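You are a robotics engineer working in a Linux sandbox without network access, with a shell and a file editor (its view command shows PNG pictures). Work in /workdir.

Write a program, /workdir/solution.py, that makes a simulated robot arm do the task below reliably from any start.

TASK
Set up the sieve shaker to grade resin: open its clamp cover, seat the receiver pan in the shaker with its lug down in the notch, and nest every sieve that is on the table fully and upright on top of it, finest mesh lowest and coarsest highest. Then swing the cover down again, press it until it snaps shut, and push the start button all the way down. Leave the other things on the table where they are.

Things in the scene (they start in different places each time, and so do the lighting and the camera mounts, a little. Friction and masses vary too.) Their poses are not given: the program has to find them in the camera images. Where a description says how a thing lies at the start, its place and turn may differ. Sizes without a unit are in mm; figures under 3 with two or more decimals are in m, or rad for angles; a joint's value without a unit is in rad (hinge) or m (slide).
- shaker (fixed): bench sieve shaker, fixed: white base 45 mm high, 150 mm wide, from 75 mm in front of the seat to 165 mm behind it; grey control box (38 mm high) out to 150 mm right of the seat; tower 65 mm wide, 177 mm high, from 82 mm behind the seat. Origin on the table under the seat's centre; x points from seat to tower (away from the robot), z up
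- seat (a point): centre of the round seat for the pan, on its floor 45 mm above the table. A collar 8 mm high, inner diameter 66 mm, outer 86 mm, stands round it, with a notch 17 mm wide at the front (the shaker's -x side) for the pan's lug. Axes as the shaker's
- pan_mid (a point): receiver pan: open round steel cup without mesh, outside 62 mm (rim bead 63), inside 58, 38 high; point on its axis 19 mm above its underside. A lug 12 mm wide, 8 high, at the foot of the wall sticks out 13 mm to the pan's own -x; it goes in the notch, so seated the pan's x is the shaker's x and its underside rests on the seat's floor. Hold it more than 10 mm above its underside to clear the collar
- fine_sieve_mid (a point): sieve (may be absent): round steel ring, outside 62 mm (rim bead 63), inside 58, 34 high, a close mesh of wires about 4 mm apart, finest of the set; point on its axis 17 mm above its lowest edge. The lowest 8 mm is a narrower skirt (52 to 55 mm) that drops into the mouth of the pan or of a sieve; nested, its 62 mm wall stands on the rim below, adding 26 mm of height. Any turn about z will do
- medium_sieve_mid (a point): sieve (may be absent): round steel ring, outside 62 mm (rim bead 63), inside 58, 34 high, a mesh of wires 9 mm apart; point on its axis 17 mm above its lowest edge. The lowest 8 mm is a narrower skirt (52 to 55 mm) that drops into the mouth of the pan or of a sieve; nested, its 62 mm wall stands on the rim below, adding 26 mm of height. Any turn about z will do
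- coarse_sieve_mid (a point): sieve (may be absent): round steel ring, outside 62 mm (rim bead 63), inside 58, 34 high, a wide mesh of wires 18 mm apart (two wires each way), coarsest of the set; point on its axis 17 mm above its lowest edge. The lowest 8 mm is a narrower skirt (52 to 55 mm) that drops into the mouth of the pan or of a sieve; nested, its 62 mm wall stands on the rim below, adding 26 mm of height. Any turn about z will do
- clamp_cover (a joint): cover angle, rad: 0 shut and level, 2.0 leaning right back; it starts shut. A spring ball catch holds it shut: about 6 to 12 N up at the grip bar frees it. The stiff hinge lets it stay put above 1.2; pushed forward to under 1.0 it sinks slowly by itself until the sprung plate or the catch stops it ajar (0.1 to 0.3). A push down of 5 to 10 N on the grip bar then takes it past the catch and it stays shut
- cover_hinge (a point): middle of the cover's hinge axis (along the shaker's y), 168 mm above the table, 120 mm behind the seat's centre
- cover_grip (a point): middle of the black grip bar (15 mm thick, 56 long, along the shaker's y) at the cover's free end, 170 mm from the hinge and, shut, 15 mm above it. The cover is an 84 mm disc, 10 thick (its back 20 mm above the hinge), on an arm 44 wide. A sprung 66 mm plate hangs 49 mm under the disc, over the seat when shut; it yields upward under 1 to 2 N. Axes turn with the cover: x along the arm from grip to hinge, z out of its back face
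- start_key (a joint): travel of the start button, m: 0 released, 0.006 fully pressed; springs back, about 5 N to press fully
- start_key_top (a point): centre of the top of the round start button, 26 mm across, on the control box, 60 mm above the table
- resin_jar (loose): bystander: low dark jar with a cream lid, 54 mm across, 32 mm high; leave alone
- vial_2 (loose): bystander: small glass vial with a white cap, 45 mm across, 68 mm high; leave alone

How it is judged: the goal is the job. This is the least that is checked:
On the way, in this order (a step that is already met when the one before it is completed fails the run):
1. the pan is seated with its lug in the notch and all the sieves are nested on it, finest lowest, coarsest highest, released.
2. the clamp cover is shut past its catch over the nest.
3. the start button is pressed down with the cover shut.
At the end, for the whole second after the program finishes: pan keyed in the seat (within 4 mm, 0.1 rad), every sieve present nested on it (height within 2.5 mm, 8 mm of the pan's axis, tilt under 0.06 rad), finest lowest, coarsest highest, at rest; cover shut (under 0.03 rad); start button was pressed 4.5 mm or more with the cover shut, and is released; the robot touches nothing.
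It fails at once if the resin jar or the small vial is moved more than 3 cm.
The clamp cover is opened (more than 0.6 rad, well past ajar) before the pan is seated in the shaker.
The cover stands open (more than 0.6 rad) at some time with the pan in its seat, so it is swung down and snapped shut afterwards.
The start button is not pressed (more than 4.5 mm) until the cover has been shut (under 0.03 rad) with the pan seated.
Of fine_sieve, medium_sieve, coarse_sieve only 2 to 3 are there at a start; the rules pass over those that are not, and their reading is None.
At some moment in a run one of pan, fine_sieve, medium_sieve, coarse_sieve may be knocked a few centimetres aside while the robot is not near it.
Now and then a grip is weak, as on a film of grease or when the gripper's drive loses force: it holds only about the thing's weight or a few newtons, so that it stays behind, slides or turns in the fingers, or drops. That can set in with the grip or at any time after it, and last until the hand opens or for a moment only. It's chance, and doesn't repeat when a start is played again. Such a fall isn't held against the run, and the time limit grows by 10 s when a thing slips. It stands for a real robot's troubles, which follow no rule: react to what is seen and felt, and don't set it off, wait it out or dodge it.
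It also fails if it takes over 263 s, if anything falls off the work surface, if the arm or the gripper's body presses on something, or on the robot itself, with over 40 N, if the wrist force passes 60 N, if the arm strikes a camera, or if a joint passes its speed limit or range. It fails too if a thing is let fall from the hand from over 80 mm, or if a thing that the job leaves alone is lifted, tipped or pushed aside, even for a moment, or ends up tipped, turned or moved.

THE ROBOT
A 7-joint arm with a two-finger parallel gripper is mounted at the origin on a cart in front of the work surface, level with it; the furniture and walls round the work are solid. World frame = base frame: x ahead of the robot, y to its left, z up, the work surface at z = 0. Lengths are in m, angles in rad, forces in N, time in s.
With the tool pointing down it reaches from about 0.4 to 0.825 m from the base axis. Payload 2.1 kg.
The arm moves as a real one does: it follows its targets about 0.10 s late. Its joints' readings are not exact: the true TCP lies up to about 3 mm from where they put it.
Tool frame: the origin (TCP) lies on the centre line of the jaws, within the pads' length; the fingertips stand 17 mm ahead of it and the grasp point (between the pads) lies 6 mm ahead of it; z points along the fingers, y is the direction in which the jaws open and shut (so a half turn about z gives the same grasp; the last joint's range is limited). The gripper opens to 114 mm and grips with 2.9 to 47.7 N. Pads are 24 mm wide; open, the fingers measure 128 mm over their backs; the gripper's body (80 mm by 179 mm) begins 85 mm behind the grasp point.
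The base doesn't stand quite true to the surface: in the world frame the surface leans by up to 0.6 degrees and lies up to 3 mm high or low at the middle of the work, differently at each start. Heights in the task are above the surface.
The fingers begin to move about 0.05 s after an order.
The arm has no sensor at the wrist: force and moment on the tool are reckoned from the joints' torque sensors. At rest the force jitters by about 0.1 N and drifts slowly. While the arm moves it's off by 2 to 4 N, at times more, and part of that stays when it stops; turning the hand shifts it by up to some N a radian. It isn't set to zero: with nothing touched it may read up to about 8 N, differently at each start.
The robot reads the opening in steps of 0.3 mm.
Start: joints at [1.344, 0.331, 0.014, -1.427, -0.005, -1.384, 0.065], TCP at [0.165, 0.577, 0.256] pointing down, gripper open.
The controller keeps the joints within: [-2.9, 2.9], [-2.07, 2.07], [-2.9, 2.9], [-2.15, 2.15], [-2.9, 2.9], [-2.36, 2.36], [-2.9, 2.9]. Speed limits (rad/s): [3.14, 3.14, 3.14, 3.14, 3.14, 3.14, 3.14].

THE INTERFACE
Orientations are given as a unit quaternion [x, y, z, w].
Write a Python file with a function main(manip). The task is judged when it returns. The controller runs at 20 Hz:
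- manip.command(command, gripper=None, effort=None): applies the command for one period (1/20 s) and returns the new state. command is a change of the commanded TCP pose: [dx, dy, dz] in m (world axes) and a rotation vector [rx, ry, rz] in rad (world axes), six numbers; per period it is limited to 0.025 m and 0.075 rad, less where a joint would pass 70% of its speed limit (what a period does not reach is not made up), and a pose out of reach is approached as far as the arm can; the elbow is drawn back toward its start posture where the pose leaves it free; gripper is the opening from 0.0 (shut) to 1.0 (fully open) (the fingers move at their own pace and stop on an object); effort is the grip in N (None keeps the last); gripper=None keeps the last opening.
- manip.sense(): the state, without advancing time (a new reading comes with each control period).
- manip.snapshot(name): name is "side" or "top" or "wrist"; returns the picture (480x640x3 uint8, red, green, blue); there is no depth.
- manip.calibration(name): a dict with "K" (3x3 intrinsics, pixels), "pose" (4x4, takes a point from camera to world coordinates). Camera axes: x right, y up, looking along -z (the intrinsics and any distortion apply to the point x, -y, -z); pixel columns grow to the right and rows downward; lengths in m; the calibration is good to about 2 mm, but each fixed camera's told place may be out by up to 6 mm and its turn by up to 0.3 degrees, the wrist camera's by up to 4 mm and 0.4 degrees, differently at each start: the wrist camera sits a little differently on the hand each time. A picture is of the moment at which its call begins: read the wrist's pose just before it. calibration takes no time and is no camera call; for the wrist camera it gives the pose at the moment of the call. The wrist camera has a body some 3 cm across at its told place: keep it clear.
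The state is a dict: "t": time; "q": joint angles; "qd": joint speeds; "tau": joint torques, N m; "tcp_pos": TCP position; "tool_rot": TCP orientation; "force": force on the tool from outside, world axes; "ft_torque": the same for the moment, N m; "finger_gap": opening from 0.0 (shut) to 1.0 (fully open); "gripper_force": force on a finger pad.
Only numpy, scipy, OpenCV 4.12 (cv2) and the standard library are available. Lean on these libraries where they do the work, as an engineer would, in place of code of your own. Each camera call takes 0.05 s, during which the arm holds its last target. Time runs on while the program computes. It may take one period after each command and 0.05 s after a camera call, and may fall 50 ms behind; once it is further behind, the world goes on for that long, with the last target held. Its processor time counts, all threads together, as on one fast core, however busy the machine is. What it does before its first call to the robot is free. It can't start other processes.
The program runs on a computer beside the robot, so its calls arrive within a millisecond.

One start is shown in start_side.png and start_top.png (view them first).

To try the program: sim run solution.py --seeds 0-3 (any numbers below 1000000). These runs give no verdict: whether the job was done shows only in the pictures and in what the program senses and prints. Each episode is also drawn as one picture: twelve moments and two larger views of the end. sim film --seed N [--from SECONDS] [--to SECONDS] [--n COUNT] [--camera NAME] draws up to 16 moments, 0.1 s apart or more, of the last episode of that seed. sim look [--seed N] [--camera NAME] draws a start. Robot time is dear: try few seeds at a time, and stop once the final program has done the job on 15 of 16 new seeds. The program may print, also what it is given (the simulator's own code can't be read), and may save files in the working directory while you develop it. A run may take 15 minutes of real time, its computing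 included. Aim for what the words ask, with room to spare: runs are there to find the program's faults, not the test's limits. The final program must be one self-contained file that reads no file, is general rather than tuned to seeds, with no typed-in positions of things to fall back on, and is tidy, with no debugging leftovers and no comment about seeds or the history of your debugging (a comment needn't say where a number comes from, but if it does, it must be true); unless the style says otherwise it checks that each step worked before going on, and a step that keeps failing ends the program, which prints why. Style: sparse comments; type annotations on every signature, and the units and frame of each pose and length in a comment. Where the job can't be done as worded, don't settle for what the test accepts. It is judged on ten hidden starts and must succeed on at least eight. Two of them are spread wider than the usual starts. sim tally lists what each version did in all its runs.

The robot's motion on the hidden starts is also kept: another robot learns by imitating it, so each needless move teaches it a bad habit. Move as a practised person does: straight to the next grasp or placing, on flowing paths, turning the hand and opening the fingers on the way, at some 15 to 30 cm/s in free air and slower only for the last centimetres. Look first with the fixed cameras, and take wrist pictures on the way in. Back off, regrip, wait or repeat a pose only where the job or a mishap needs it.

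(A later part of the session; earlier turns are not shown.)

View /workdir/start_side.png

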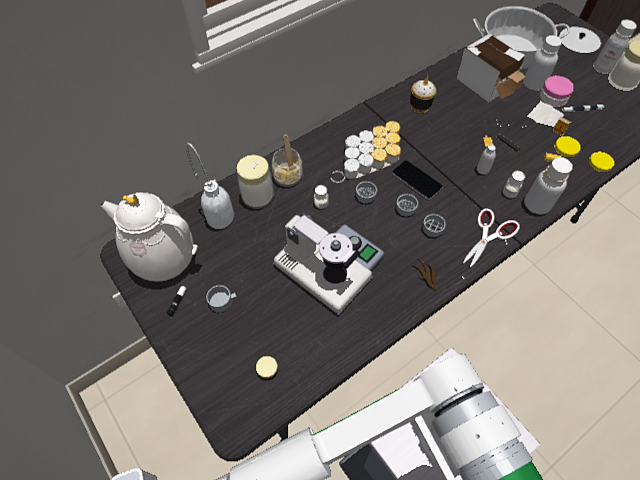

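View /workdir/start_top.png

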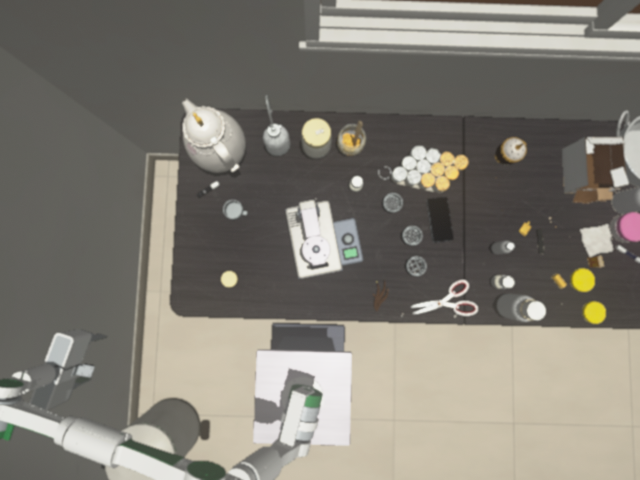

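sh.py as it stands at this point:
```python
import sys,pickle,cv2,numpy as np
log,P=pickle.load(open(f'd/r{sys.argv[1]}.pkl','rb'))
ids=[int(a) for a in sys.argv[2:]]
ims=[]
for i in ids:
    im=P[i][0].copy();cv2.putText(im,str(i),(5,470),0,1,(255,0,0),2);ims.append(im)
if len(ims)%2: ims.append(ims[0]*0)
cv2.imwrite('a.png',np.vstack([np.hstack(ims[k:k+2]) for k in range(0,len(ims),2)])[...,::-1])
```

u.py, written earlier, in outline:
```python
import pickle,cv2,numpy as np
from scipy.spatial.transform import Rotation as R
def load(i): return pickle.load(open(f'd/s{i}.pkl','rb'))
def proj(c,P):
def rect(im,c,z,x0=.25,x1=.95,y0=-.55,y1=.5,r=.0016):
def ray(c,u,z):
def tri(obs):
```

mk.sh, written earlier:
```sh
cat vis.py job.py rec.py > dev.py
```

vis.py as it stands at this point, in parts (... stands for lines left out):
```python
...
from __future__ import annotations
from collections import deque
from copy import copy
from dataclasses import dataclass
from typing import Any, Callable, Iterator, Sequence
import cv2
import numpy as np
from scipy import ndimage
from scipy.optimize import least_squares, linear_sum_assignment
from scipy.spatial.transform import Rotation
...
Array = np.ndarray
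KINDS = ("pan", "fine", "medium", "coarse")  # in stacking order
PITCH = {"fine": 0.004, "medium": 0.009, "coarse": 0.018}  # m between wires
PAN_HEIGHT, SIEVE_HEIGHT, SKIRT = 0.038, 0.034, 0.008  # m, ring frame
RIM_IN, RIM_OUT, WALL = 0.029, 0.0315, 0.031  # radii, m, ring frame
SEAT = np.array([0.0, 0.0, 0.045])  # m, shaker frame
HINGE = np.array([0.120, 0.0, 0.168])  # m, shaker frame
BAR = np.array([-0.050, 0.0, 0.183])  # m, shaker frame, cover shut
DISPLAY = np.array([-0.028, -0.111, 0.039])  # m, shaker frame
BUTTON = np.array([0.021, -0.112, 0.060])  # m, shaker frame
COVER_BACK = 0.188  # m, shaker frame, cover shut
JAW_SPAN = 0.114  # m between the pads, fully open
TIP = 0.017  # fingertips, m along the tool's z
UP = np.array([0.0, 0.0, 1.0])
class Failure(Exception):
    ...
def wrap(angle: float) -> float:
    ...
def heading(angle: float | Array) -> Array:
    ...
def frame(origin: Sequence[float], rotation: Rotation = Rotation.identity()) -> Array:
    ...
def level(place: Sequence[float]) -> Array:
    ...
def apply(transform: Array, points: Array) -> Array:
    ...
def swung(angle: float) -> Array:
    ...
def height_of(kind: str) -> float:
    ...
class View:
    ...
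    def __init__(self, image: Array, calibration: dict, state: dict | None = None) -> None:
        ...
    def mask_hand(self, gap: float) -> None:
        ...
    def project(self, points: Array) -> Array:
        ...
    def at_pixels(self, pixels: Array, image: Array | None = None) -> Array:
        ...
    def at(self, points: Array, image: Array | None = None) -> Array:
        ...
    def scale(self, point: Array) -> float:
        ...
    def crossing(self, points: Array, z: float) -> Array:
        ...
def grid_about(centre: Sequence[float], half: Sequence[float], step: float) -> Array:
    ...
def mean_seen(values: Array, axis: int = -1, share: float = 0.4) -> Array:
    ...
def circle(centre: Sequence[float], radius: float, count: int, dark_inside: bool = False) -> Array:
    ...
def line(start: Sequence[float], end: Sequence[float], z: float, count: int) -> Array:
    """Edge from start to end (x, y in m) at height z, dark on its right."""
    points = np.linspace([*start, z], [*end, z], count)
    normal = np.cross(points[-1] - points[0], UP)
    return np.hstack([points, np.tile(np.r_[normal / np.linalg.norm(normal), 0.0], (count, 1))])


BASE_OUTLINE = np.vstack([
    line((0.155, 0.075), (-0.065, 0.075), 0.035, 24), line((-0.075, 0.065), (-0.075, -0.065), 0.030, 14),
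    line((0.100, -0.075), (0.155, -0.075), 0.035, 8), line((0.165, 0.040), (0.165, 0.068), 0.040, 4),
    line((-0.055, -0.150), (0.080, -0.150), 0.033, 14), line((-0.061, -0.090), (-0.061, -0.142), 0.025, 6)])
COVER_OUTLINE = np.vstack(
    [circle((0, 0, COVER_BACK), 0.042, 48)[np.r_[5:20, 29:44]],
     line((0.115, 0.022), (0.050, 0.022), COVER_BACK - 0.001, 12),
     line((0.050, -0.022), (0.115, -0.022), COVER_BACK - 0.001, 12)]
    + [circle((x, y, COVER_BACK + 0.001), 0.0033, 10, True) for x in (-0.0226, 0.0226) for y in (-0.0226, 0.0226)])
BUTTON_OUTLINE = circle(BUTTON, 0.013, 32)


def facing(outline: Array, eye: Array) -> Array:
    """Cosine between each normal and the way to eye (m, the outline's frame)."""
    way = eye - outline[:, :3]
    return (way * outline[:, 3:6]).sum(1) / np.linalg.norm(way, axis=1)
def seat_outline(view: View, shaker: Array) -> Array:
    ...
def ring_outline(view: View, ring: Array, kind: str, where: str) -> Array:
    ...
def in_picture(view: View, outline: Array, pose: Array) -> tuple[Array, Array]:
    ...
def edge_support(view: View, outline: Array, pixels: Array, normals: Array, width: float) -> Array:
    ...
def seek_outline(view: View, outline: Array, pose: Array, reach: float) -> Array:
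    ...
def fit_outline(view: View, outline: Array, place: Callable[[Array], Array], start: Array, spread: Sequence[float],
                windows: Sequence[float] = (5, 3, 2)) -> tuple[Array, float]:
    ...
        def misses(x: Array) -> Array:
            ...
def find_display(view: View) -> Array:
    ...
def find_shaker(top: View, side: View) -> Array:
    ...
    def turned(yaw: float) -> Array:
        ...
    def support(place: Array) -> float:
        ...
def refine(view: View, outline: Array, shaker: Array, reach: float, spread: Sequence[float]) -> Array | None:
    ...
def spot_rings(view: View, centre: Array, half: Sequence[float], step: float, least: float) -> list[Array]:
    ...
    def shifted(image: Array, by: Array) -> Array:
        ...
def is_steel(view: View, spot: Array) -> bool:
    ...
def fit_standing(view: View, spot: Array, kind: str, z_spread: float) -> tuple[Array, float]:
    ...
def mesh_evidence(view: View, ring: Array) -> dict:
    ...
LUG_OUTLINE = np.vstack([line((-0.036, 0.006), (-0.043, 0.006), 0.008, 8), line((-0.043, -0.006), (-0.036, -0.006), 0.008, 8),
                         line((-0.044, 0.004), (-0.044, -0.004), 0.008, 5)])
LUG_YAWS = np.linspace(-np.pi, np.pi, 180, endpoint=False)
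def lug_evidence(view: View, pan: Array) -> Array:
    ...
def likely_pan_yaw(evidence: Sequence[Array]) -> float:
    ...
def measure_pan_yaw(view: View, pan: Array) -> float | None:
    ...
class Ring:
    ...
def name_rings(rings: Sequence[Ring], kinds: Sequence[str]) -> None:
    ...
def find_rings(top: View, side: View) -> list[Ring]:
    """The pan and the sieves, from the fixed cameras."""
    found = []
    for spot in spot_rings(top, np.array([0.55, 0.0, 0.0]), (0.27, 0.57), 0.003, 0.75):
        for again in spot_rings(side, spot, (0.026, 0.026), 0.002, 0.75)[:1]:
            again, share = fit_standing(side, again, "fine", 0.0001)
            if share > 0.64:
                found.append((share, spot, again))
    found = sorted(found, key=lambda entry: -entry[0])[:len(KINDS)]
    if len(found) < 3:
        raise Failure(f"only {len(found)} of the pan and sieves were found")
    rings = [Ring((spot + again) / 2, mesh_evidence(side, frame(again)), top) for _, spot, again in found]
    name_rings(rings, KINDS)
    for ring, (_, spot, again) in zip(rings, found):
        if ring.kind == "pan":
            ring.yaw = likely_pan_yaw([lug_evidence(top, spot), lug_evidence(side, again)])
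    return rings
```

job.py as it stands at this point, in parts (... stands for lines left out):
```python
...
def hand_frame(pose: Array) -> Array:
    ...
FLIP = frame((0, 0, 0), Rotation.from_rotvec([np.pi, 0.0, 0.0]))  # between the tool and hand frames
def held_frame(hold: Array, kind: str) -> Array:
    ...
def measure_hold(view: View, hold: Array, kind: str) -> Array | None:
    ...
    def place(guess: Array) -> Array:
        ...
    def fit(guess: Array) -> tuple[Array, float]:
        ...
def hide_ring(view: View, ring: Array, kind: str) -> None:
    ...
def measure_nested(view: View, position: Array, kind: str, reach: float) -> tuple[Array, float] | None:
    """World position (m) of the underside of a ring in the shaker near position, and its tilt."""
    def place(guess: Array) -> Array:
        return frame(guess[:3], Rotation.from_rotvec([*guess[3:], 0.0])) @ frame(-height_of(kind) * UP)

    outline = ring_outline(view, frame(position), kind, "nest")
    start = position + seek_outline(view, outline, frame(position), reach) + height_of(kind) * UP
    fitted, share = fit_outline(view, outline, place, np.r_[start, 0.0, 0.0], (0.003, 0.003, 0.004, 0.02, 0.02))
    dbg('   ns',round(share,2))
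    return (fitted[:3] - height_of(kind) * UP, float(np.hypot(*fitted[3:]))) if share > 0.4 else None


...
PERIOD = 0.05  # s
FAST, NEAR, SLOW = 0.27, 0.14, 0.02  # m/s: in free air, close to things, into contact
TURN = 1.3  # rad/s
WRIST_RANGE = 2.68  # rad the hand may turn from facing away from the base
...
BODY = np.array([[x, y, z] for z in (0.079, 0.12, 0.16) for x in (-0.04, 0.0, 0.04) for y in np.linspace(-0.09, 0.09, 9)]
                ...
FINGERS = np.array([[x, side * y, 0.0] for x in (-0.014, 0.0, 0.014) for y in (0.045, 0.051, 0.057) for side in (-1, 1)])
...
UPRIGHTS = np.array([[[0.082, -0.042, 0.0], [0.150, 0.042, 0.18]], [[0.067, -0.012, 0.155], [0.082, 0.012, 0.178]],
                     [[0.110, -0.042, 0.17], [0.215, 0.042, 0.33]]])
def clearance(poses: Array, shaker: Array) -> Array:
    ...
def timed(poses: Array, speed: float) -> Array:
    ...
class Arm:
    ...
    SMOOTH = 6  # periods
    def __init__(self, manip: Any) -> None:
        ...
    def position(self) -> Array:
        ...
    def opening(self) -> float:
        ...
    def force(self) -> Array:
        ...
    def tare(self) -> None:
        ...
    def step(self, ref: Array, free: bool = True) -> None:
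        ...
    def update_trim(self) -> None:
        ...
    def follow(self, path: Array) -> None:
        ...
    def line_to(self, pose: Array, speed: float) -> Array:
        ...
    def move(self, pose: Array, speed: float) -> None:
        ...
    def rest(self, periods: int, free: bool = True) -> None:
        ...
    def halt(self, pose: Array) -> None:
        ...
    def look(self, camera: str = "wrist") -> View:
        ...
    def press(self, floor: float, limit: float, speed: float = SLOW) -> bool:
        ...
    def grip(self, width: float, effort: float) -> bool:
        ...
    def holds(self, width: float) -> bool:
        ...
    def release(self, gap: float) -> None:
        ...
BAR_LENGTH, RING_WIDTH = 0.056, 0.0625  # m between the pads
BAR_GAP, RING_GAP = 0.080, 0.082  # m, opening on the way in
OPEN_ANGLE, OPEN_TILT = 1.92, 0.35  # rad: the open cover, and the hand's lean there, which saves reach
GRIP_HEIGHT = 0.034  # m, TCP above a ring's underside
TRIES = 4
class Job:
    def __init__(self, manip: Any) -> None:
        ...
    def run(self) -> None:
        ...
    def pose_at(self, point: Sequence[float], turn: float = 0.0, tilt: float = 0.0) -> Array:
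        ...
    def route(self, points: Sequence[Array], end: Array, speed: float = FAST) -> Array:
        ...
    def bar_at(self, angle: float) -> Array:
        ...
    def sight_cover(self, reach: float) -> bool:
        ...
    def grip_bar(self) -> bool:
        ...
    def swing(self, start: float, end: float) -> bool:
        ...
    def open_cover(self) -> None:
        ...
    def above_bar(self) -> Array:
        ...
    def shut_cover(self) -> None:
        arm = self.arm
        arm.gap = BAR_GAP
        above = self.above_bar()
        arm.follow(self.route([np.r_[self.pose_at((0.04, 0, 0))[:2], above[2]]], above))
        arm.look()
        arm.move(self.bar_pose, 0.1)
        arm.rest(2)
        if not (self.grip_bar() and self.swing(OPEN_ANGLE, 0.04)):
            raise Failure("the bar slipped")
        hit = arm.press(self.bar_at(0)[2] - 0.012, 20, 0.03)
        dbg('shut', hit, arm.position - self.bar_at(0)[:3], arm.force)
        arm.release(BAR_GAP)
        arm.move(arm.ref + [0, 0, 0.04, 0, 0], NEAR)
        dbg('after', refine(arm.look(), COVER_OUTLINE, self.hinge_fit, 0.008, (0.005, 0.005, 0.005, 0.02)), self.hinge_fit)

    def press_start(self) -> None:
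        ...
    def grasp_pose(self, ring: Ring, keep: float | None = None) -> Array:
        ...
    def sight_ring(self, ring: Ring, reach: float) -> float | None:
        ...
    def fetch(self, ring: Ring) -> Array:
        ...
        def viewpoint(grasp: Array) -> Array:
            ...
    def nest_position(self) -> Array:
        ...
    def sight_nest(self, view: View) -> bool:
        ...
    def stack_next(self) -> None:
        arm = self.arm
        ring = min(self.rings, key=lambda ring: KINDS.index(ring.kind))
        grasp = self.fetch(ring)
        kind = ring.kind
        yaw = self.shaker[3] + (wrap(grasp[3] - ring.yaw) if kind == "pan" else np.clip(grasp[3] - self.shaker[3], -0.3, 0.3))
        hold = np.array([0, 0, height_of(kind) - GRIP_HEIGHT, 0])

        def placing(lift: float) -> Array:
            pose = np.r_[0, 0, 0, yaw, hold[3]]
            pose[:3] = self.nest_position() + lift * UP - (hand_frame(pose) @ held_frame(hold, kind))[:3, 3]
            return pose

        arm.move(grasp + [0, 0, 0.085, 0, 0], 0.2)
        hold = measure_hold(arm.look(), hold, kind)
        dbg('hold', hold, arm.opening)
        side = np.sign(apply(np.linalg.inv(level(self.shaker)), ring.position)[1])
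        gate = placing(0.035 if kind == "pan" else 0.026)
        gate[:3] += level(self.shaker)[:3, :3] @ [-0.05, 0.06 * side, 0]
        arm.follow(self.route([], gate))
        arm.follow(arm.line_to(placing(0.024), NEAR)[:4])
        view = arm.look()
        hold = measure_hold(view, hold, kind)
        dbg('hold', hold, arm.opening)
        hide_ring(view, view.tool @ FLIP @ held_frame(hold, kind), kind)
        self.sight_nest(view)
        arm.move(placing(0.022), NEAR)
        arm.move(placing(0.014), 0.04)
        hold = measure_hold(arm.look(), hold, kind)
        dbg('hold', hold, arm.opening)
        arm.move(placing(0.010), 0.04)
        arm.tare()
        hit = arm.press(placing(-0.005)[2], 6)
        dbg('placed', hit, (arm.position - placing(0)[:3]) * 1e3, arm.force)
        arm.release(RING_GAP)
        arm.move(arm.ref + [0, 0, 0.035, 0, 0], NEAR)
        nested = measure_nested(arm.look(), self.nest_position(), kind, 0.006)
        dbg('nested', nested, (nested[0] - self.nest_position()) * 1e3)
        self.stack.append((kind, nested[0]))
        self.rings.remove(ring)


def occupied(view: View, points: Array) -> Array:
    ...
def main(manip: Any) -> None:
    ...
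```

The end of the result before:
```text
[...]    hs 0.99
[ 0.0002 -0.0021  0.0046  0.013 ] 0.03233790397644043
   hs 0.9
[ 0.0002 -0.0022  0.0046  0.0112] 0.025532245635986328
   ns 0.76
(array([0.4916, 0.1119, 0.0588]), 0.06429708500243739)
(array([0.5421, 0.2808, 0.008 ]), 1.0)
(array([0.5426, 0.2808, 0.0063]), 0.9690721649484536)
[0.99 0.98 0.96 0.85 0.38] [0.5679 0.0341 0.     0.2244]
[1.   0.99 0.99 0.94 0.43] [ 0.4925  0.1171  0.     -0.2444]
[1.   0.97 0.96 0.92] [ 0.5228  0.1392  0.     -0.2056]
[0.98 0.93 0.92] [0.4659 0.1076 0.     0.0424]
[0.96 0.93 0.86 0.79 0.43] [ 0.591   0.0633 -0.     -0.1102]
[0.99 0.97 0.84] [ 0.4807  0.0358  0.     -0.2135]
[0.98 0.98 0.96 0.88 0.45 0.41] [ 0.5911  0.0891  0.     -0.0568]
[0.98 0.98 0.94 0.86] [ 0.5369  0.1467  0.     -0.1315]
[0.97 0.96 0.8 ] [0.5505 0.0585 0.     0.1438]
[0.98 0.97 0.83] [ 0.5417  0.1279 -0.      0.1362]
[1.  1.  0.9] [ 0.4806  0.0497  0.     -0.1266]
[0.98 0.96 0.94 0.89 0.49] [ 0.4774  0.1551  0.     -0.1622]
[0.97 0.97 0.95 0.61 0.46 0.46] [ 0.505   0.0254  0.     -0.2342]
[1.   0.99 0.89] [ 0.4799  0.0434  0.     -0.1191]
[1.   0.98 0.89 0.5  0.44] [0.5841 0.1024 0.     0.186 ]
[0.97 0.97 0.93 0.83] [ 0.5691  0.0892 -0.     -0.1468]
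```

```bash
cd /workdir; sed -i 's/if share > 0.64:/if share > 0.7:/' vis.py; time sh go.sh 0; grep -v ' sw \| gb ' d/r0.txt
```

```text
seed 0: ran (45.75 s, 0.45 s of it while the program computed)
  peaks (forces smoothed over 0.04 s; joint_speed as a share of its limit): {'wrist_N': 29.01, 'joint_speed': 0.39}
  printed:
    dump 11160a t 44.375
seed 0 drawn, picture: /workdir/pics/film_19_0.png
0.05 PIC 0 top
0.10 PIC 1 side
0.42 shaker [ 0.4925  0.1171  0.     -0.2444] [('fine', ([ 0.4609, -0.2766, -0.    ]), 0.0), ('medium', ([ 0.6533, -0.2188, -0.    ]), 0.0), ('coarse', ([ 0.5447, -0.1729, -0.    ]), 0.0), ('pan', ([0.5464, 0.2882, 0.    ]), 0.77)]
2.33 PIC 2 wrist
2.38 cover [ 0.4924  0.1113 -0.0011 -0.2281]
2.92 PIC 3 wrist
2.92 cover [ 0.4905  0.1131 -0.0009 -0.2307]
6.58 grasp pan 0.41 1.83
6.58 push 0.09341124930749752
8.28 PIC 4 wrist
8.28 ring pan [0.542  0.2811 0.0073] 0.99
8.28    ev [0.035  0.0011 0.0018 0.0966]
8.28 lug 0.7992733491652206
8.28 grasp pan 0.45 1.25
8.68 PIC 5 wrist
8.68 ring pan [0.5426 0.2808 0.0063] 0.97
8.68    ev [0.035  0.0012 0.002  0.0904]
8.68 lug 0.7912020532845384
10.03 grip True 0.0623134401972873 19.998026839457452 [-0.0005 -0.0004 -0.0009]
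10.53 PIC 6 wrist
10.53    hs 0.99
10.53 hold [ 0.0002 -0.0021  0.0046  0.0119] 0.0623134401972873
11.57 PIC 7 wrist
11.57    hs 0.99
11.57 hold [ 0.0002 -0.0021  0.0046  0.013 ] 0.0623134401972873
11.57 seat [ 0.4914  0.115   0.0052 -0.2307] [ 0.4905  0.1131 -0.0009 -0.2307]
12.28 PIC 8 wrist
12.28    hs 0.95
12.28 hold [ 0.0003 -0.0021  0.0046  0.0098] 0.0623134401972873
13.18 placed True [-0.2626 -0.8469 -0.1724] [ 1.8345 -1.2609  6.557 ]
13.68 PIC 9 wrist
13.68    ns 0.89
13.68 nested (([0.4915, 0.1137, 0.0507]), 0.01111484445046726) [ 0.173  -1.2306  0.5028]
13.68 grasp fine -0.57 0.34
13.68 push 0.030982407609384158
15.12 PIC 10 wrist
15.12 ring fine [ 0.462  -0.2789  0.0028] 0.97
15.12    ev [ 0.1245  0.0042  0.0137 -0.7462]
15.12 grasp fine -0.52 0.33
15.57 PIC 11 wrist
15.57 ring fine [ 0.4616 -0.2791  0.0041] 0.93
15.57    ev [ 0.1152  0.004   0.0032 -0.6324]
16.62 grip True 0.06260059890787388 20.006751645087206 [ 0.0002 -0.0001 -0.0008]
17.12 PIC 12 wrist
17.12    hs 0.98
17.12 hold [-0.0008 -0.0021 -0.0003  0.0069] 0.06260059890787388
18.68 PIC 13 wrist
18.68    hs 0.96
18.68 hold [-0.0008 -0.0021 -0.0002  0.0088] 0.06260059890787388
18.68    ns 0.62
18.68 nest (([0.4923, 0.1157, 0.0491]), 0.18091791465150892) [0.4915 0.1137 0.0507]
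19.38 PIC 14 wrist
19.38    hs 0.96
19.38 hold [-0.0008 -0.0021 -0.0003  0.0081] 0.06260059890787388
20.18 placed True [-0.2958 -0.3232  1.1534] [ 0.901   2.6334 10.9322]
20.68 PIC 15 wrist
20.68    ns 0.62
20.68 nested (([0.492 , 0.1154, 0.0819]), 0.10674333932578983) [-0.2697 -0.2577  2.8237]
20.68 grasp medium -0.35 0.5
20.68 push 0.06188783763572002
22.12 PIC 16 wrist
22.12 ring medium [ 0.6535 -0.2194  0.0041] 1.0
22.12    ev [ 0.0449  0.1324  0.0117 -0.4772]
22.12 grasp medium -0.3 0.47
22.57 PIC 17 wrist
22.57 ring medium [ 0.6529 -0.2203  0.0042] 0.95
22.57    ev [ 0.0403  0.1219  0.0137 -0.406 ]
23.73 grip True 0.06260059890787388 20.002404957760547 [ 0.0002 -0.0001 -0.0007]
24.23 PIC 18 wrist
24.23    hs 0.98
24.23 hold [-0.0006 -0.002   0.0001  0.0047] 0.06260059890787388
24.23 push 0.01058468771782912
25.88 PIC 19 wrist
25.88    hs 0.98
25.88 hold [-0.0006 -0.002   0.0002  0.0068] 0.06260059890787388
25.88    ns 0.58
25.88 nest (([0.4922, 0.1143, 0.0813]), 0.09947303901391781) [0.492  0.1154 0.0819]
26.57 PIC 20 wrist
26.57    hs 0.98
26.57 hold [-0.0005 -0.0021  0.0002  0.0085] 0.06260059890787388
27.48 placed True [-0.5048 -0.249  -1.0514] [2.3247 1.9923 9.111 ]
27.98 PIC 21 wrist
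27.98    ns 0.97
27.98 nested (([0.4917, 0.1139, 0.1066]), 0.011376109263144675) [-0.4372 -0.4356 -0.7188]
27.98 grasp coarse -0.23 0.42
27.98 push 0.021271910812956554
29.02 PIC 22 wrist
29.02 ring coarse [ 0.5461 -0.1757  0.0031] 0.97
29.02    ev [ 0.035   0.0629  0.0971 -0.025 ]
29.02 grasp coarse -0.24 0.43
29.48 PIC 23 wrist
29.48 ring coarse [ 0.5456 -0.1758  0.0046] 1.0
29.48    ev [0.035  0.0591 0.0922 0.0092]
30.73 grip True 0.06260059890787388 20.003098059564763 [-0.0002 -0.0004 -0.0007]
31.23 PIC 24 wrist
31.23    hs 0.98
31.23 hold [-0.0003 -0.002  -0.0002  0.0046] 0.06260059890787388
32.52 PIC 25 wrist
32.52    hs 0.97
32.52 hold [-0.0002 -0.0021 -0.      0.0093] 0.06260059890787388
32.52    ns 0.93
32.52 nest (([0.4917, 0.1145, 0.1065]), 0.01844212086710003) [0.4917 0.1139 0.1066]
33.23 PIC 26 wrist
33.23    hs 0.97
33.23 hold [-0.0003 -0.0021 -0.0002  0.0083] 0.06260059890787388
34.08 placed True [-0.5668 -0.2155 -0.2022] [-0.7947  0.1082  7.1513]
34.58 PIC 27 wrist
34.58    ns 0.98
34.58 nested (([0.4913, 0.114 , 0.1327]), 0.011856005134857675) [-0.4161 -0.4396  0.2504]
34.58 push 0.07901157920920067
36.38 PIC 28 wrist
39.73 shut True [-0.0031  0.0028  0.0008] [-13.926    5.3281  21.8487]
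40.23 PIC 29 wrist
40.23 after [ 0.4903  0.1131  0.0013 -0.2311] [ 0.4905  0.1131 -0.0009 -0.2307]
41.83 PIC 30 wrist
41.83 button [ 0.493   0.1155  0.0053 -0.2307] [ 0.4914  0.115   0.0052 -0.2307]
43.58 pressed True -0.007905692485860705 [-4.3671  2.2154 16.3281]

real	2m54.890s
user	0m0.065s
sys	0m0.053s
```

```bash
cd /workdir; python3 sh.py 0 13 15 19 21 28 30; grep ' sw \| gb ' d/r0.txt | tail -52
```

View /workdir/a.png

View /workdir/pics/film_19_0.png

```text
5.38   sw 1.41 0.056 [-2.2985  4.1587 -0.926 ] [ 1.0629  0.7011 -0.2385]
5.42   sw 1.47 0.056 [-2.5848  1.5811 -0.9974] [ 1.0629  0.7011 -0.2385]
5.47   sw 1.52 0.056 [-2.5947  3.5223 -0.481 ] [ 1.0629  0.7011 -0.2385]
5.53   sw 1.58 0.056 [-2.4328  1.7981  1.1595] [ 1.0629  0.7011 -0.2385]
5.58   sw 1.64 0.056 [-2.4871  3.0053  0.0476] [ 1.0629  0.7011 -0.2385]
5.62   sw 1.7 0.056 [-2.1798  2.7535 -1.963 ] [ 1.0629  0.7011 -0.2385]
5.67   sw 1.75 0.056 [-2.5078  1.449   0.05  ] [ 1.0629  0.7011 -0.2385]
5.72   sw 1.81 0.056 [-0.6507  1.6661  1.3976] [ 1.0629  0.7011 -0.2385]
5.78   sw 1.87 0.056 [-3.7203  2.5438 -1.445 ] [ 1.0629  0.7011 -0.2385]
5.83   sw 1.92 0.056 [-3.0732  2.1351 -1.0373] [ 1.0629  0.7011 -0.2385]
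37.12   gb 0.0801 [ 0.5129 -0.5054  2.5054] 0.0 [0.677  0.0708 0.3297]
37.17   gb 0.077 [ 0.3758 -1.0082  1.8243] 0.0 [0.6773 0.0703 0.3288]
37.23   gb 0.0715 [ 0.1606 -1.5211  2.3825] 0.0 [0.6775 0.07   0.3286]
37.27   gb 0.0652 [ 0.1727 -1.9784  2.1749] 0.0 [0.6776 0.0698 0.3285]
37.33   gb 0.0586 [ 0.9192 -0.5862  1.0247] 1.9 [0.6776 0.0695 0.3285]
37.38   gb 0.056 [2.0154 1.3241 0.8901] 20.0 [0.6775 0.068  0.3282]
37.42   gb 0.056 [ 2.9366 -2.5089  1.0047] 20.0 [0.6777 0.0681 0.3281]
37.48   sw 1.86 0.056 [ 1.9446 -1.1902  1.678 ] [ 1.0629  0.7011 -0.2385]
37.52   sw 1.8 0.056 [ 2.9858 -1.03    1.1367] [ 1.0629  0.7011 -0.2385]
37.58   sw 1.75 0.056 [ 3.886  -1.5432  0.7637] [ 1.0629  0.7011 -0.2385]
37.62   sw 1.69 0.056 [ 5.9069 -0.6795 -1.6606] [ 1.0629  0.7011 -0.2385]
37.67   sw 1.63 0.056 [ 4.6616 -1.5289  0.5693] [ 1.0629  0.7011 -0.2385]
37.73   sw 1.57 0.056 [ 6.2204 -1.376   1.834 ] [ 1.0629  0.7011 -0.2385]
37.77   sw 1.52 0.056 [ 5.7809 -0.2393  0.9508] [ 1.0629  0.7011 -0.2385]
37.83   sw 1.46 0.056 [6.6407 0.1068 1.3501] [ 1.0629  0.7011 -0.2385]
37.88   sw 1.4 0.056 [ 5.6331 -0.8755  3.2924] [ 1.0629  0.7011 -0.2385]
37.92   sw 1.34 0.056 [6.1889 0.7345 2.9083] [ 1.0629  0.7011 -0.2385]
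37.98   sw 1.29 0.056 [ 6.5104 -0.7611  3.7571] [ 1.0629  0.7011 -0.2385]
38.02   sw 1.23 0.056 [3.9029 0.5423 6.872 ] [ 1.0629  0.7011 -0.2385]
38.08   sw 1.17 0.056 [ 3.4749 -1.0998  5.6047] [ 1.0621  0.7092 -0.203 ]
38.12   sw 1.11 0.056 [ 4.2781 -3.1863  6.3771] [ 1.0621  0.7092 -0.203 ]
38.17   sw 1.06 0.056 [ 3.8407 -1.3082  9.9736] [ 1.0621  0.7092 -0.203 ]
38.23   sw 1.0 0.056 [ 2.9772 -1.4437  8.9075] [ 1.0286  0.7108 -0.0733]
38.27   sw 0.94 0.056 [3.6815 2.2573 9.1801] [1.0041 0.7089 0.0003]
38.33   sw 0.88 0.056 [ 2.5767  0.2598 12.092 ] [0.9797 0.7548 0.0901]
38.38   sw 0.83 0.056 [-0.488  -1.3668 11.9202] [0.9028 0.7903 0.2745]
38.42   sw 0.77 0.056 [ 1.1081 -1.4562 10.099 ] [0.7898 0.7841 0.4828]
38.48   sw 0.71 0.056 [-2.6425  1.4288  8.2872] [0.7363 0.7816 0.569 ]
38.52   sw 0.65 0.056 [-0.9297  1.8139  8.5401] [0.6703 0.809  0.6729]
38.58   sw 0.6 0.056 [-2.4627 -0.3008  7.4325] [0.6239 0.8378 0.7404]
38.62   sw 0.54 0.056 [-2.9042  1.413   4.8687] [0.5844 0.8398 0.7854]
38.67   sw 0.48 0.056 [-1.7241  3.4531  4.887 ] [0.5844 0.8398 0.7854]
38.73   sw 0.42 0.056 [-1.6387  1.2518  4.3041] [0.5844 0.8398 0.7854]
38.77   sw 0.37 0.056 [-1.7305 -0.4998  2.3856] [0.5844 0.8398 0.7854]
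38.83   sw 0.31 0.056 [-0.6984  1.5372  1.9858] [0.5844 0.8398 0.7854]
38.88   sw 0.25 0.056 [0.3155 0.5736 2.1608] [0.5844 0.8398 0.7854]
38.92   sw 0.19 0.056 [ 1.9248  2.5543 -0.9711] [0.5844 0.8398 0.7854]
38.98   sw 0.14 0.056 [0.0866 0.5849 1.1235] [0.5844 0.8398 0.7854]
39.02   sw 0.1 0.056 [ 0.5159 -0.2498 -0.2907] [0.5844 0.8398 0.7854]
39.08   sw 0.07 0.056 [-0.9935  2.7865  1.6017] [0.5844 0.8398 0.7854]
39.12   sw 0.04 0.056 [-2.3447  2.1909  8.014 ] [0.5844 0.8398 0.7854]
39.17   sw 0.04 0.056 [-4.7099  0.8702  7.3974] [0.5844 0.8398 0.7854]
```

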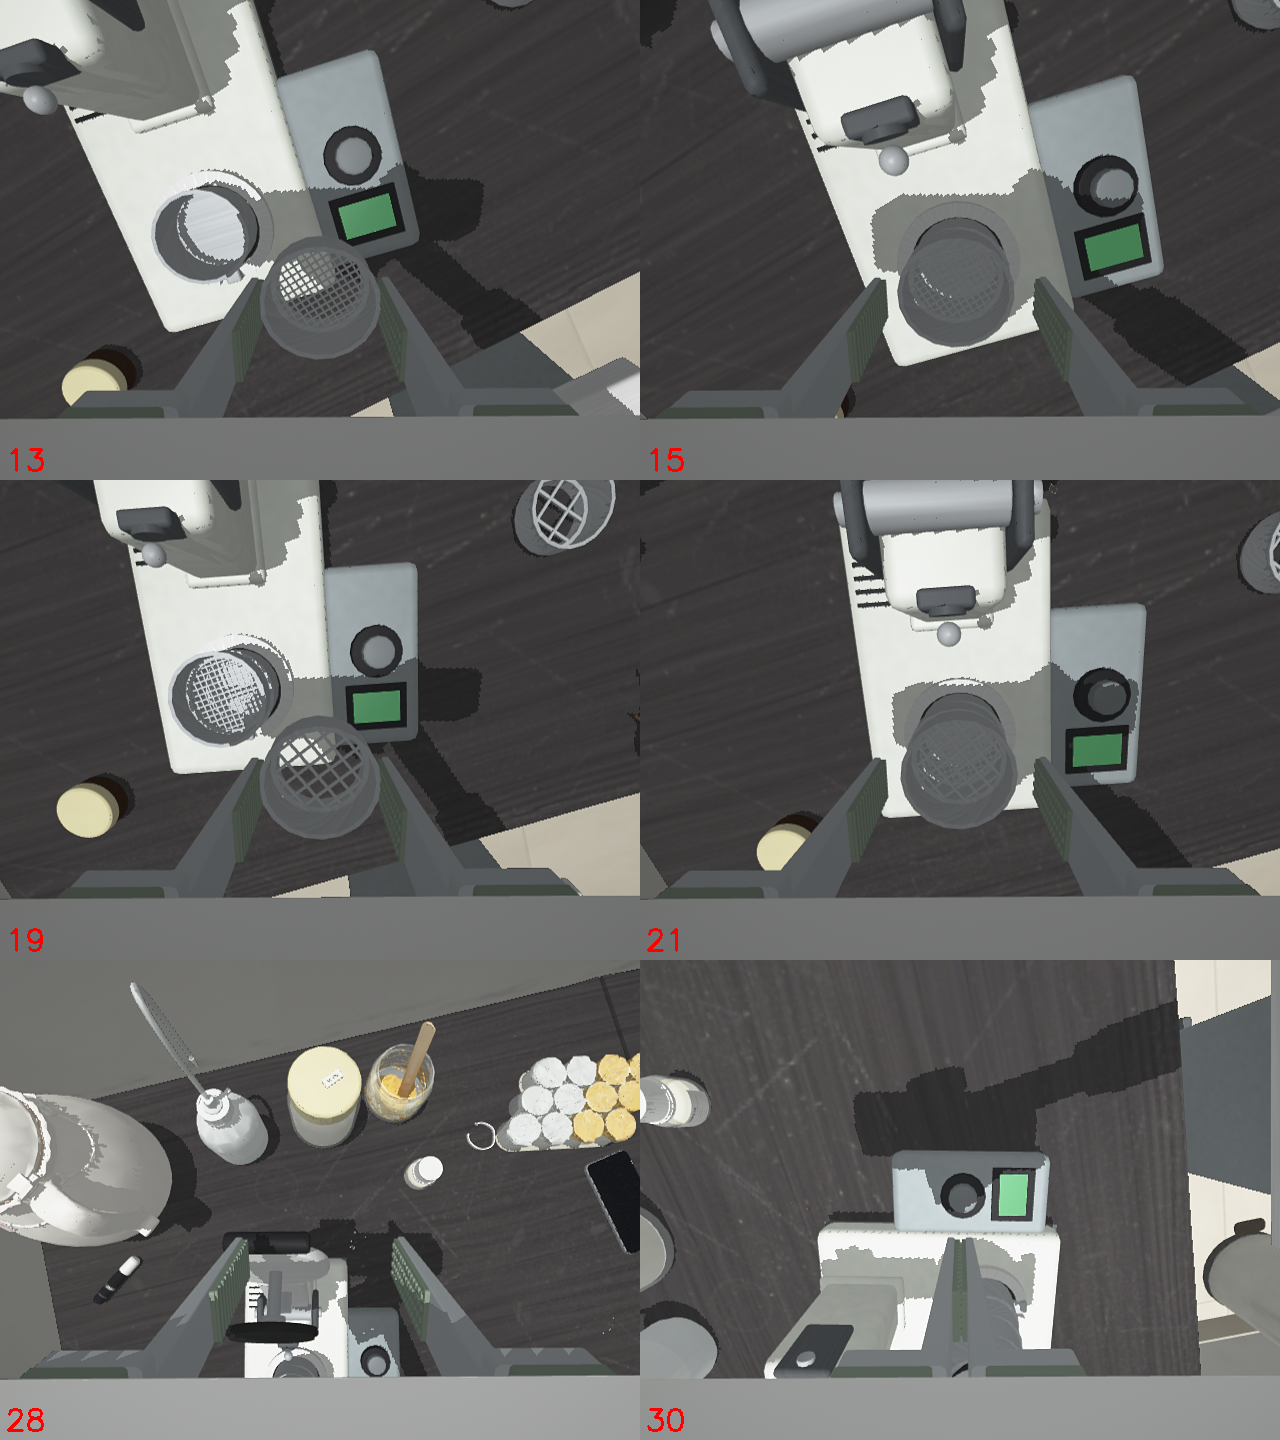

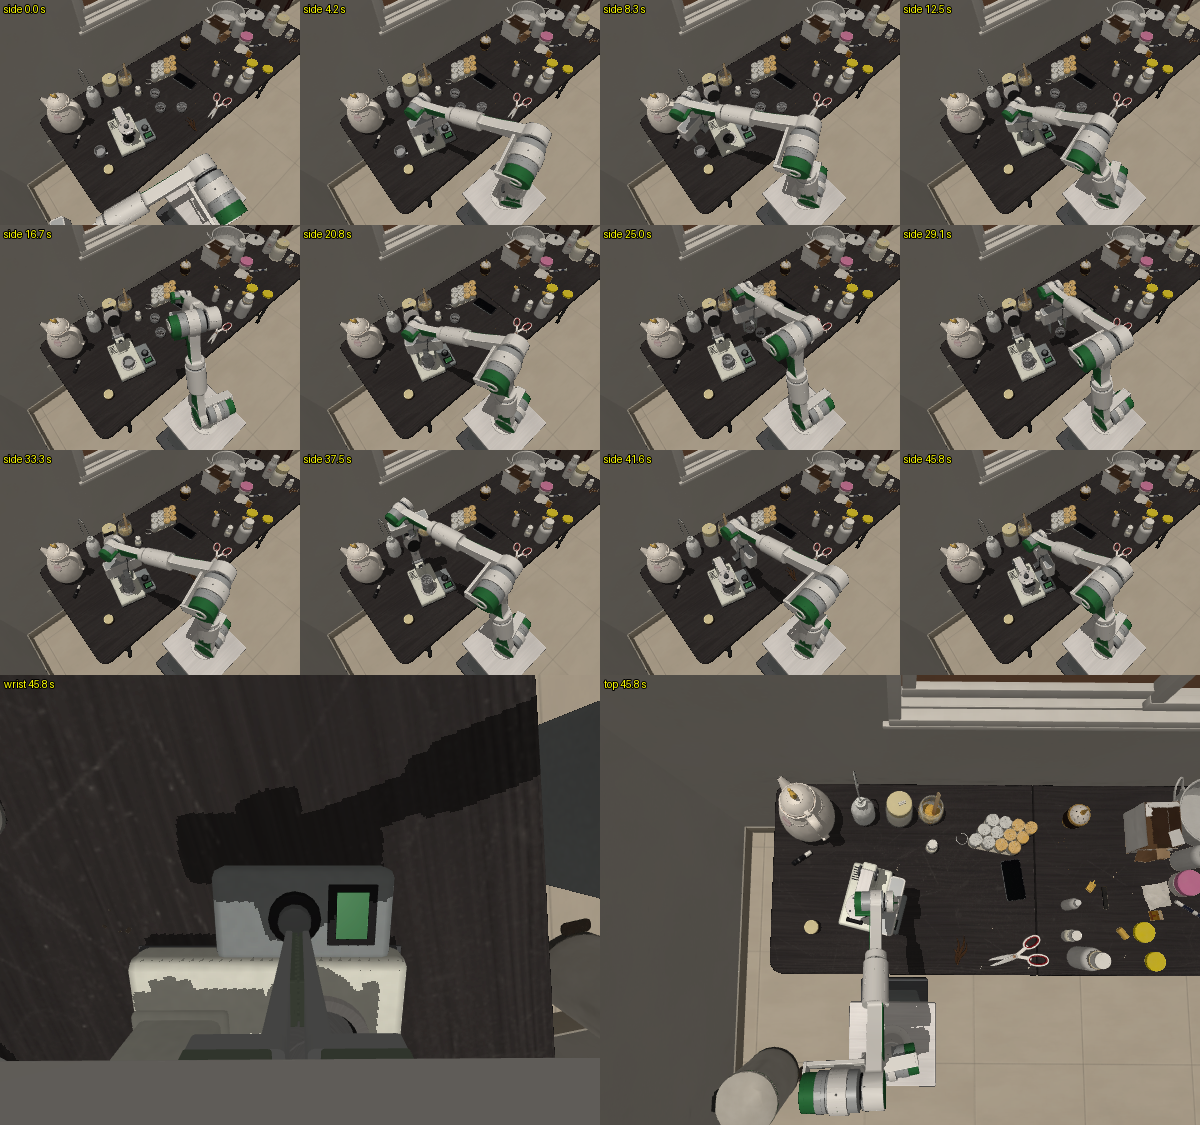

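```bash
cd /workdir; cat > t3.py <<'E'
exec(open('off.py').read())
from u import srect
log,P=pics(0)
o=[]
for i in (2,3,29):
    v=View(*P[i]);S=refine(v,COVER_OUTLINE,np.array([.4905,.1131,0,-.23]),.01,(.005,.005,.005,.02))
    r=[]
    for sl in (slice(0,30),slice(54,94)):
        r.append(fit_outline(v,COVER_OUTLINE[sl],level,S,(.005,.005,.02,.02),(3,2,2)))
    print(S,r)
    S=np.array([.4914,.1148,.0052,-.23]);o.append(srect(*P[i][:2],S,.188,-.07,.13,-.06,.06,.0003))
cv2.imwrite('a.png',np.hstack(o)[...,::-1])
E
python3 t3.py
```

View /workdir/a.png

```text
[ 0.4924  0.1113 -0.0012 -0.228 ] [(array([ 0.4921,  0.1118, -0.0003, -0.228 ]), 0.8), (array([ 0.4926,  0.1107, -0.0026, -0.2275]), 1.0)]
[ 0.4905  0.1131 -0.0009 -0.2307] [(array([ 0.4907,  0.1129, -0.0008, -0.2307]), 0.9), (array([ 0.4904,  0.1132, -0.001 , -0.2267]), 0.975)]
[ 0.4903  0.1131  0.0013 -0.2311] [(array([ 0.4904,  0.1131,  0.0018, -0.2311]), 0.8666666666666667), (array([ 0.4902,  0.1131,  0.0007, -0.228 ]), 1.0)]
```

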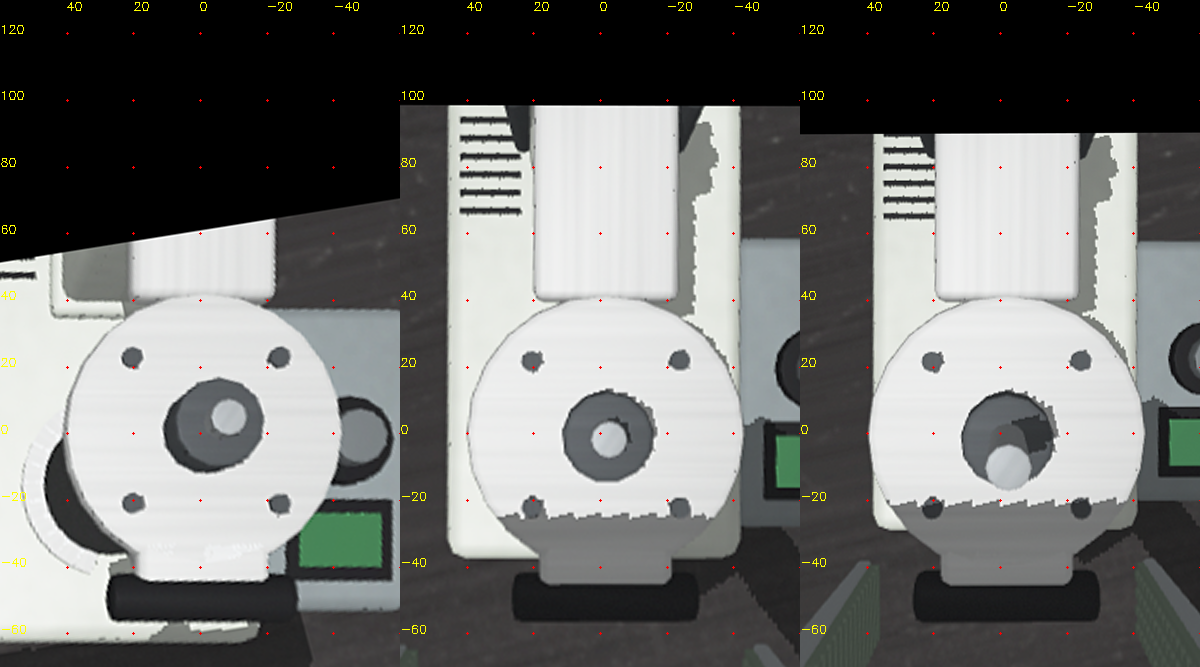

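```bash
cd /workdir; python3 - <<'E'
s=open('vis.py').read()
def rep(a,b,c=1):
    global s
    assert s.count(a)>=1,a
    s=s.replace(a,b)
i=s.index("COVER_OUTLINE =");j=s.index("BUTTON_OUTLINE")
s=s[:i]+'''DISC_OUTLINE = np.vstack([circle((0, 0, COVER_BACK), 0.0412, 48)[np.r_[5:20, 29:44]],
                          line((0.100, 0.0215), (0.050, 0.0215), COVER_BACK - 0.001, 10),
                          line((0.050, -0.0215), (0.100, -0.0215), COVER_BACK - 0.001, 10)])
DISC_OUTLINE[:, 6] = 1
COVER_OUTLINE = np.vstack([DISC_OUTLINE] + [circle((x, y, COVER_BACK + 0.001), 0.003, 12, True)  # four screws
                                            for x in (-0.022, 0.022) for y in (-0.022, 0.022)])
'''+s[j:]
open('vis.py','w').write(s)
s=open('job.py').read()
rep('''    start = position + seek_outline(view, outline, frame(position), reach) + height_of(kind) * UP
    fitted, share = fit_outline(view, outline, place, np.r_[start, 0.0, 0.0], (0.003, 0.003, 0.004, 0.02, 0.02))
''','''    starts = [position, position + seek_outline(view, outline, frame(position), reach)]
    fitted, share = max((fit_outline(view, outline, place, np.r_[start + height_of(kind) * UP, 0.0, 0.0],
                                     (0.002, 0.002, 0.002, 0.01, 0.01), (2.5, 2, 1.5)) for start in starts),
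                        key=lambda entry: entry[1])
''')
rep('''        arm.follow(self.route([np.r_[self.pose_at((0.04, 0, 0))[:2], above[2]]], above))
        arm.look()
''','''        arm.move(np.r_[self.pose_at((0.05, 0, 0))[:2], above[2] + 0.005, above[3], 0.2], FAST)
        arm.move(above, FAST)
''')
rep('''        arm.move(grasp + [0, 0, 0.085, 0, 0], 0.2)
''','''        arm.move(grasp + [0, 0, 0.085, 0, 0], 0.2)
''')
open('job.py','w').write(s)
E
cat > go.sh <<'E'
sh mk.sh
one() { s=$1; sim run dev.py --seeds $s > d/out$s.txt 2>&1; n=$(grep -o 'dump [0-9a-f]*' d/out$s.txt | cut -c6-); [ -n "$n" ] && mv d/$n.txt d/r$s.txt && mv d/$n.pkl d/r$s.pkl; }
for s in "$@"; do one $s & done; wait
for s in "$@"; do grep -v '^1 run\|printed:' d/out$s.txt; done
E
python3 -c "
exec(open('off.py').read())
log,P=pics(0)
for i in (2,3,29): print(refine(View(*P[i]),COVER_OUTLINE,np.array([.4925,.1171,0,-.24]),.025,(.005,.005,.005,.02)))
for i,k,z in ((9,'pan',.05),(13,'pan',.05),(15,'fine',.08),(19,'fine',.08),(21,'fine',.106),(25,'fine',.106),(27,'fine',.132)):
  for d in ([0,0,0],[.002,0,0],[0,-.002,.002]): print(i,measure_nested(View(*P[i]),np.array([.4914,.115,z])+d,k,.006))
" | grep -v '^ *$' | paste -sd' ' | sed 's/ *ns/\n/g'; time sh go.sh 1 2 3 4
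```

```text
[ 0.4919  0.1132  0.0044 -0.2299] [ 0.4911  0.1134  0.0063 -0.2286] [ 0.4909  0.113   0.0056 -0.2292]
 0.98 9 (array([0.4915, 0.1137, 0.0507]), 0.006592546724868861)
 0.98 9 (array([0.4915, 0.1137, 0.0507]), 0.006666081158272932)
 0.98 9 (array([0.4916, 0.1137, 0.0508]), 0.006472257640739592)
 0.99 13 (array([0.4915, 0.1144, 0.0508]), 0.012147903718331543)
 1.0 13 (array([0.4915, 0.1145, 0.0507]), 0.013641838462956267)
 0.99 13 (array([0.4915, 0.1143, 0.051 ]), 0.011192926393494894)
 0.97 15 (array([0.4921, 0.1153, 0.0806]), 0.0042157287826883995)
 0.97 15 (array([0.4922, 0.1152, 0.0806]), 0.004386552772809706)
 0.97 15 (array([0.4922, 0.1152, 0.0807]), 0.004385805007515818)
 0.99 19 (array([0.4922, 0.1151, 0.0811]), 0.00813353963238062)
 1.0 19 (array([0.4922, 0.1151, 0.0811]), 0.007987383042807661)
 0.99 19 (array([0.4922, 0.1151, 0.0812]), 0.007360102500808455)
 0.99 21 (array([0.4917, 0.1139, 0.1066]), 0.0097884270721672)
 0.99 21 (array([0.4917, 0.1139, 0.1066]), 0.009802288621318512)
 0.98 21 (array([0.4917, 0.1139, 0.1066]), 0.010878209008171337)
 0.96 25 (array([0.4917, 0.1145, 0.1065]), 0.015528459770589694)
 0.97 25 (array([0.4917, 0.1145, 0.1065]), 0.017238013324098068)
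 0.96 25 (array([0.4917, 0.1144, 0.1067]), 0.014021345576197804)
 0.99 27 (array([0.4913, 0.1141, 0.1327]), 0.009130064265592123)
 0.99 27 (array([0.4913, 0.1141, 0.1328]), 0.008256251539794417)
 0.99 27 (array([0.4913, 0.1141, 0.1328]), 0.00847913924374669)
seed 1: ran (43.53 s, 0.28 s of it while the program computed)
  peaks (forces smoothed over 0.04 s; joint_speed as a share of its limit): {'wrist_N': 19.95, 'joint_speed': 0.42}
    dump a59b04 t 42.1833
seed 1 drawn, picture: /workdir/pics/film_21_1.png
seed 2: ran (46.53 s, 0.47 s of it while the program computed)
  peaks (forces smoothed over 0.04 s; joint_speed as a share of its limit): {'wrist_N': 22.03, 'joint_speed': 0.51}
    dump f55122 t 45.175
seed 2 drawn, picture: /workdir/pics/film_20_2.png
seed 3: ran (38.3 s, 0.2 s of it while the program computed)
  peaks (forces smoothed over 0.04 s; joint_speed as a share of its limit): {'wrist_N': 23.54, 'joint_speed': 0.44}
    dump ca016b t 36.8667
seed 3 drawn, picture: /workdir/pics/film_22_3.png
seed 4: ran (41.54 s, 0.54 s of it while the program computed)
  peaks (forces smoothed over 0.04 s; joint_speed as a share of its limit): {'wrist_N': 21.87, 'joint_speed': 0.44}
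    dump 874bee t 40.0
seed 4 drawn, picture: /workdir/pics/film_23_4.png

real	2m47.115s
user	0m0.247s
sys	0m0.085s
```

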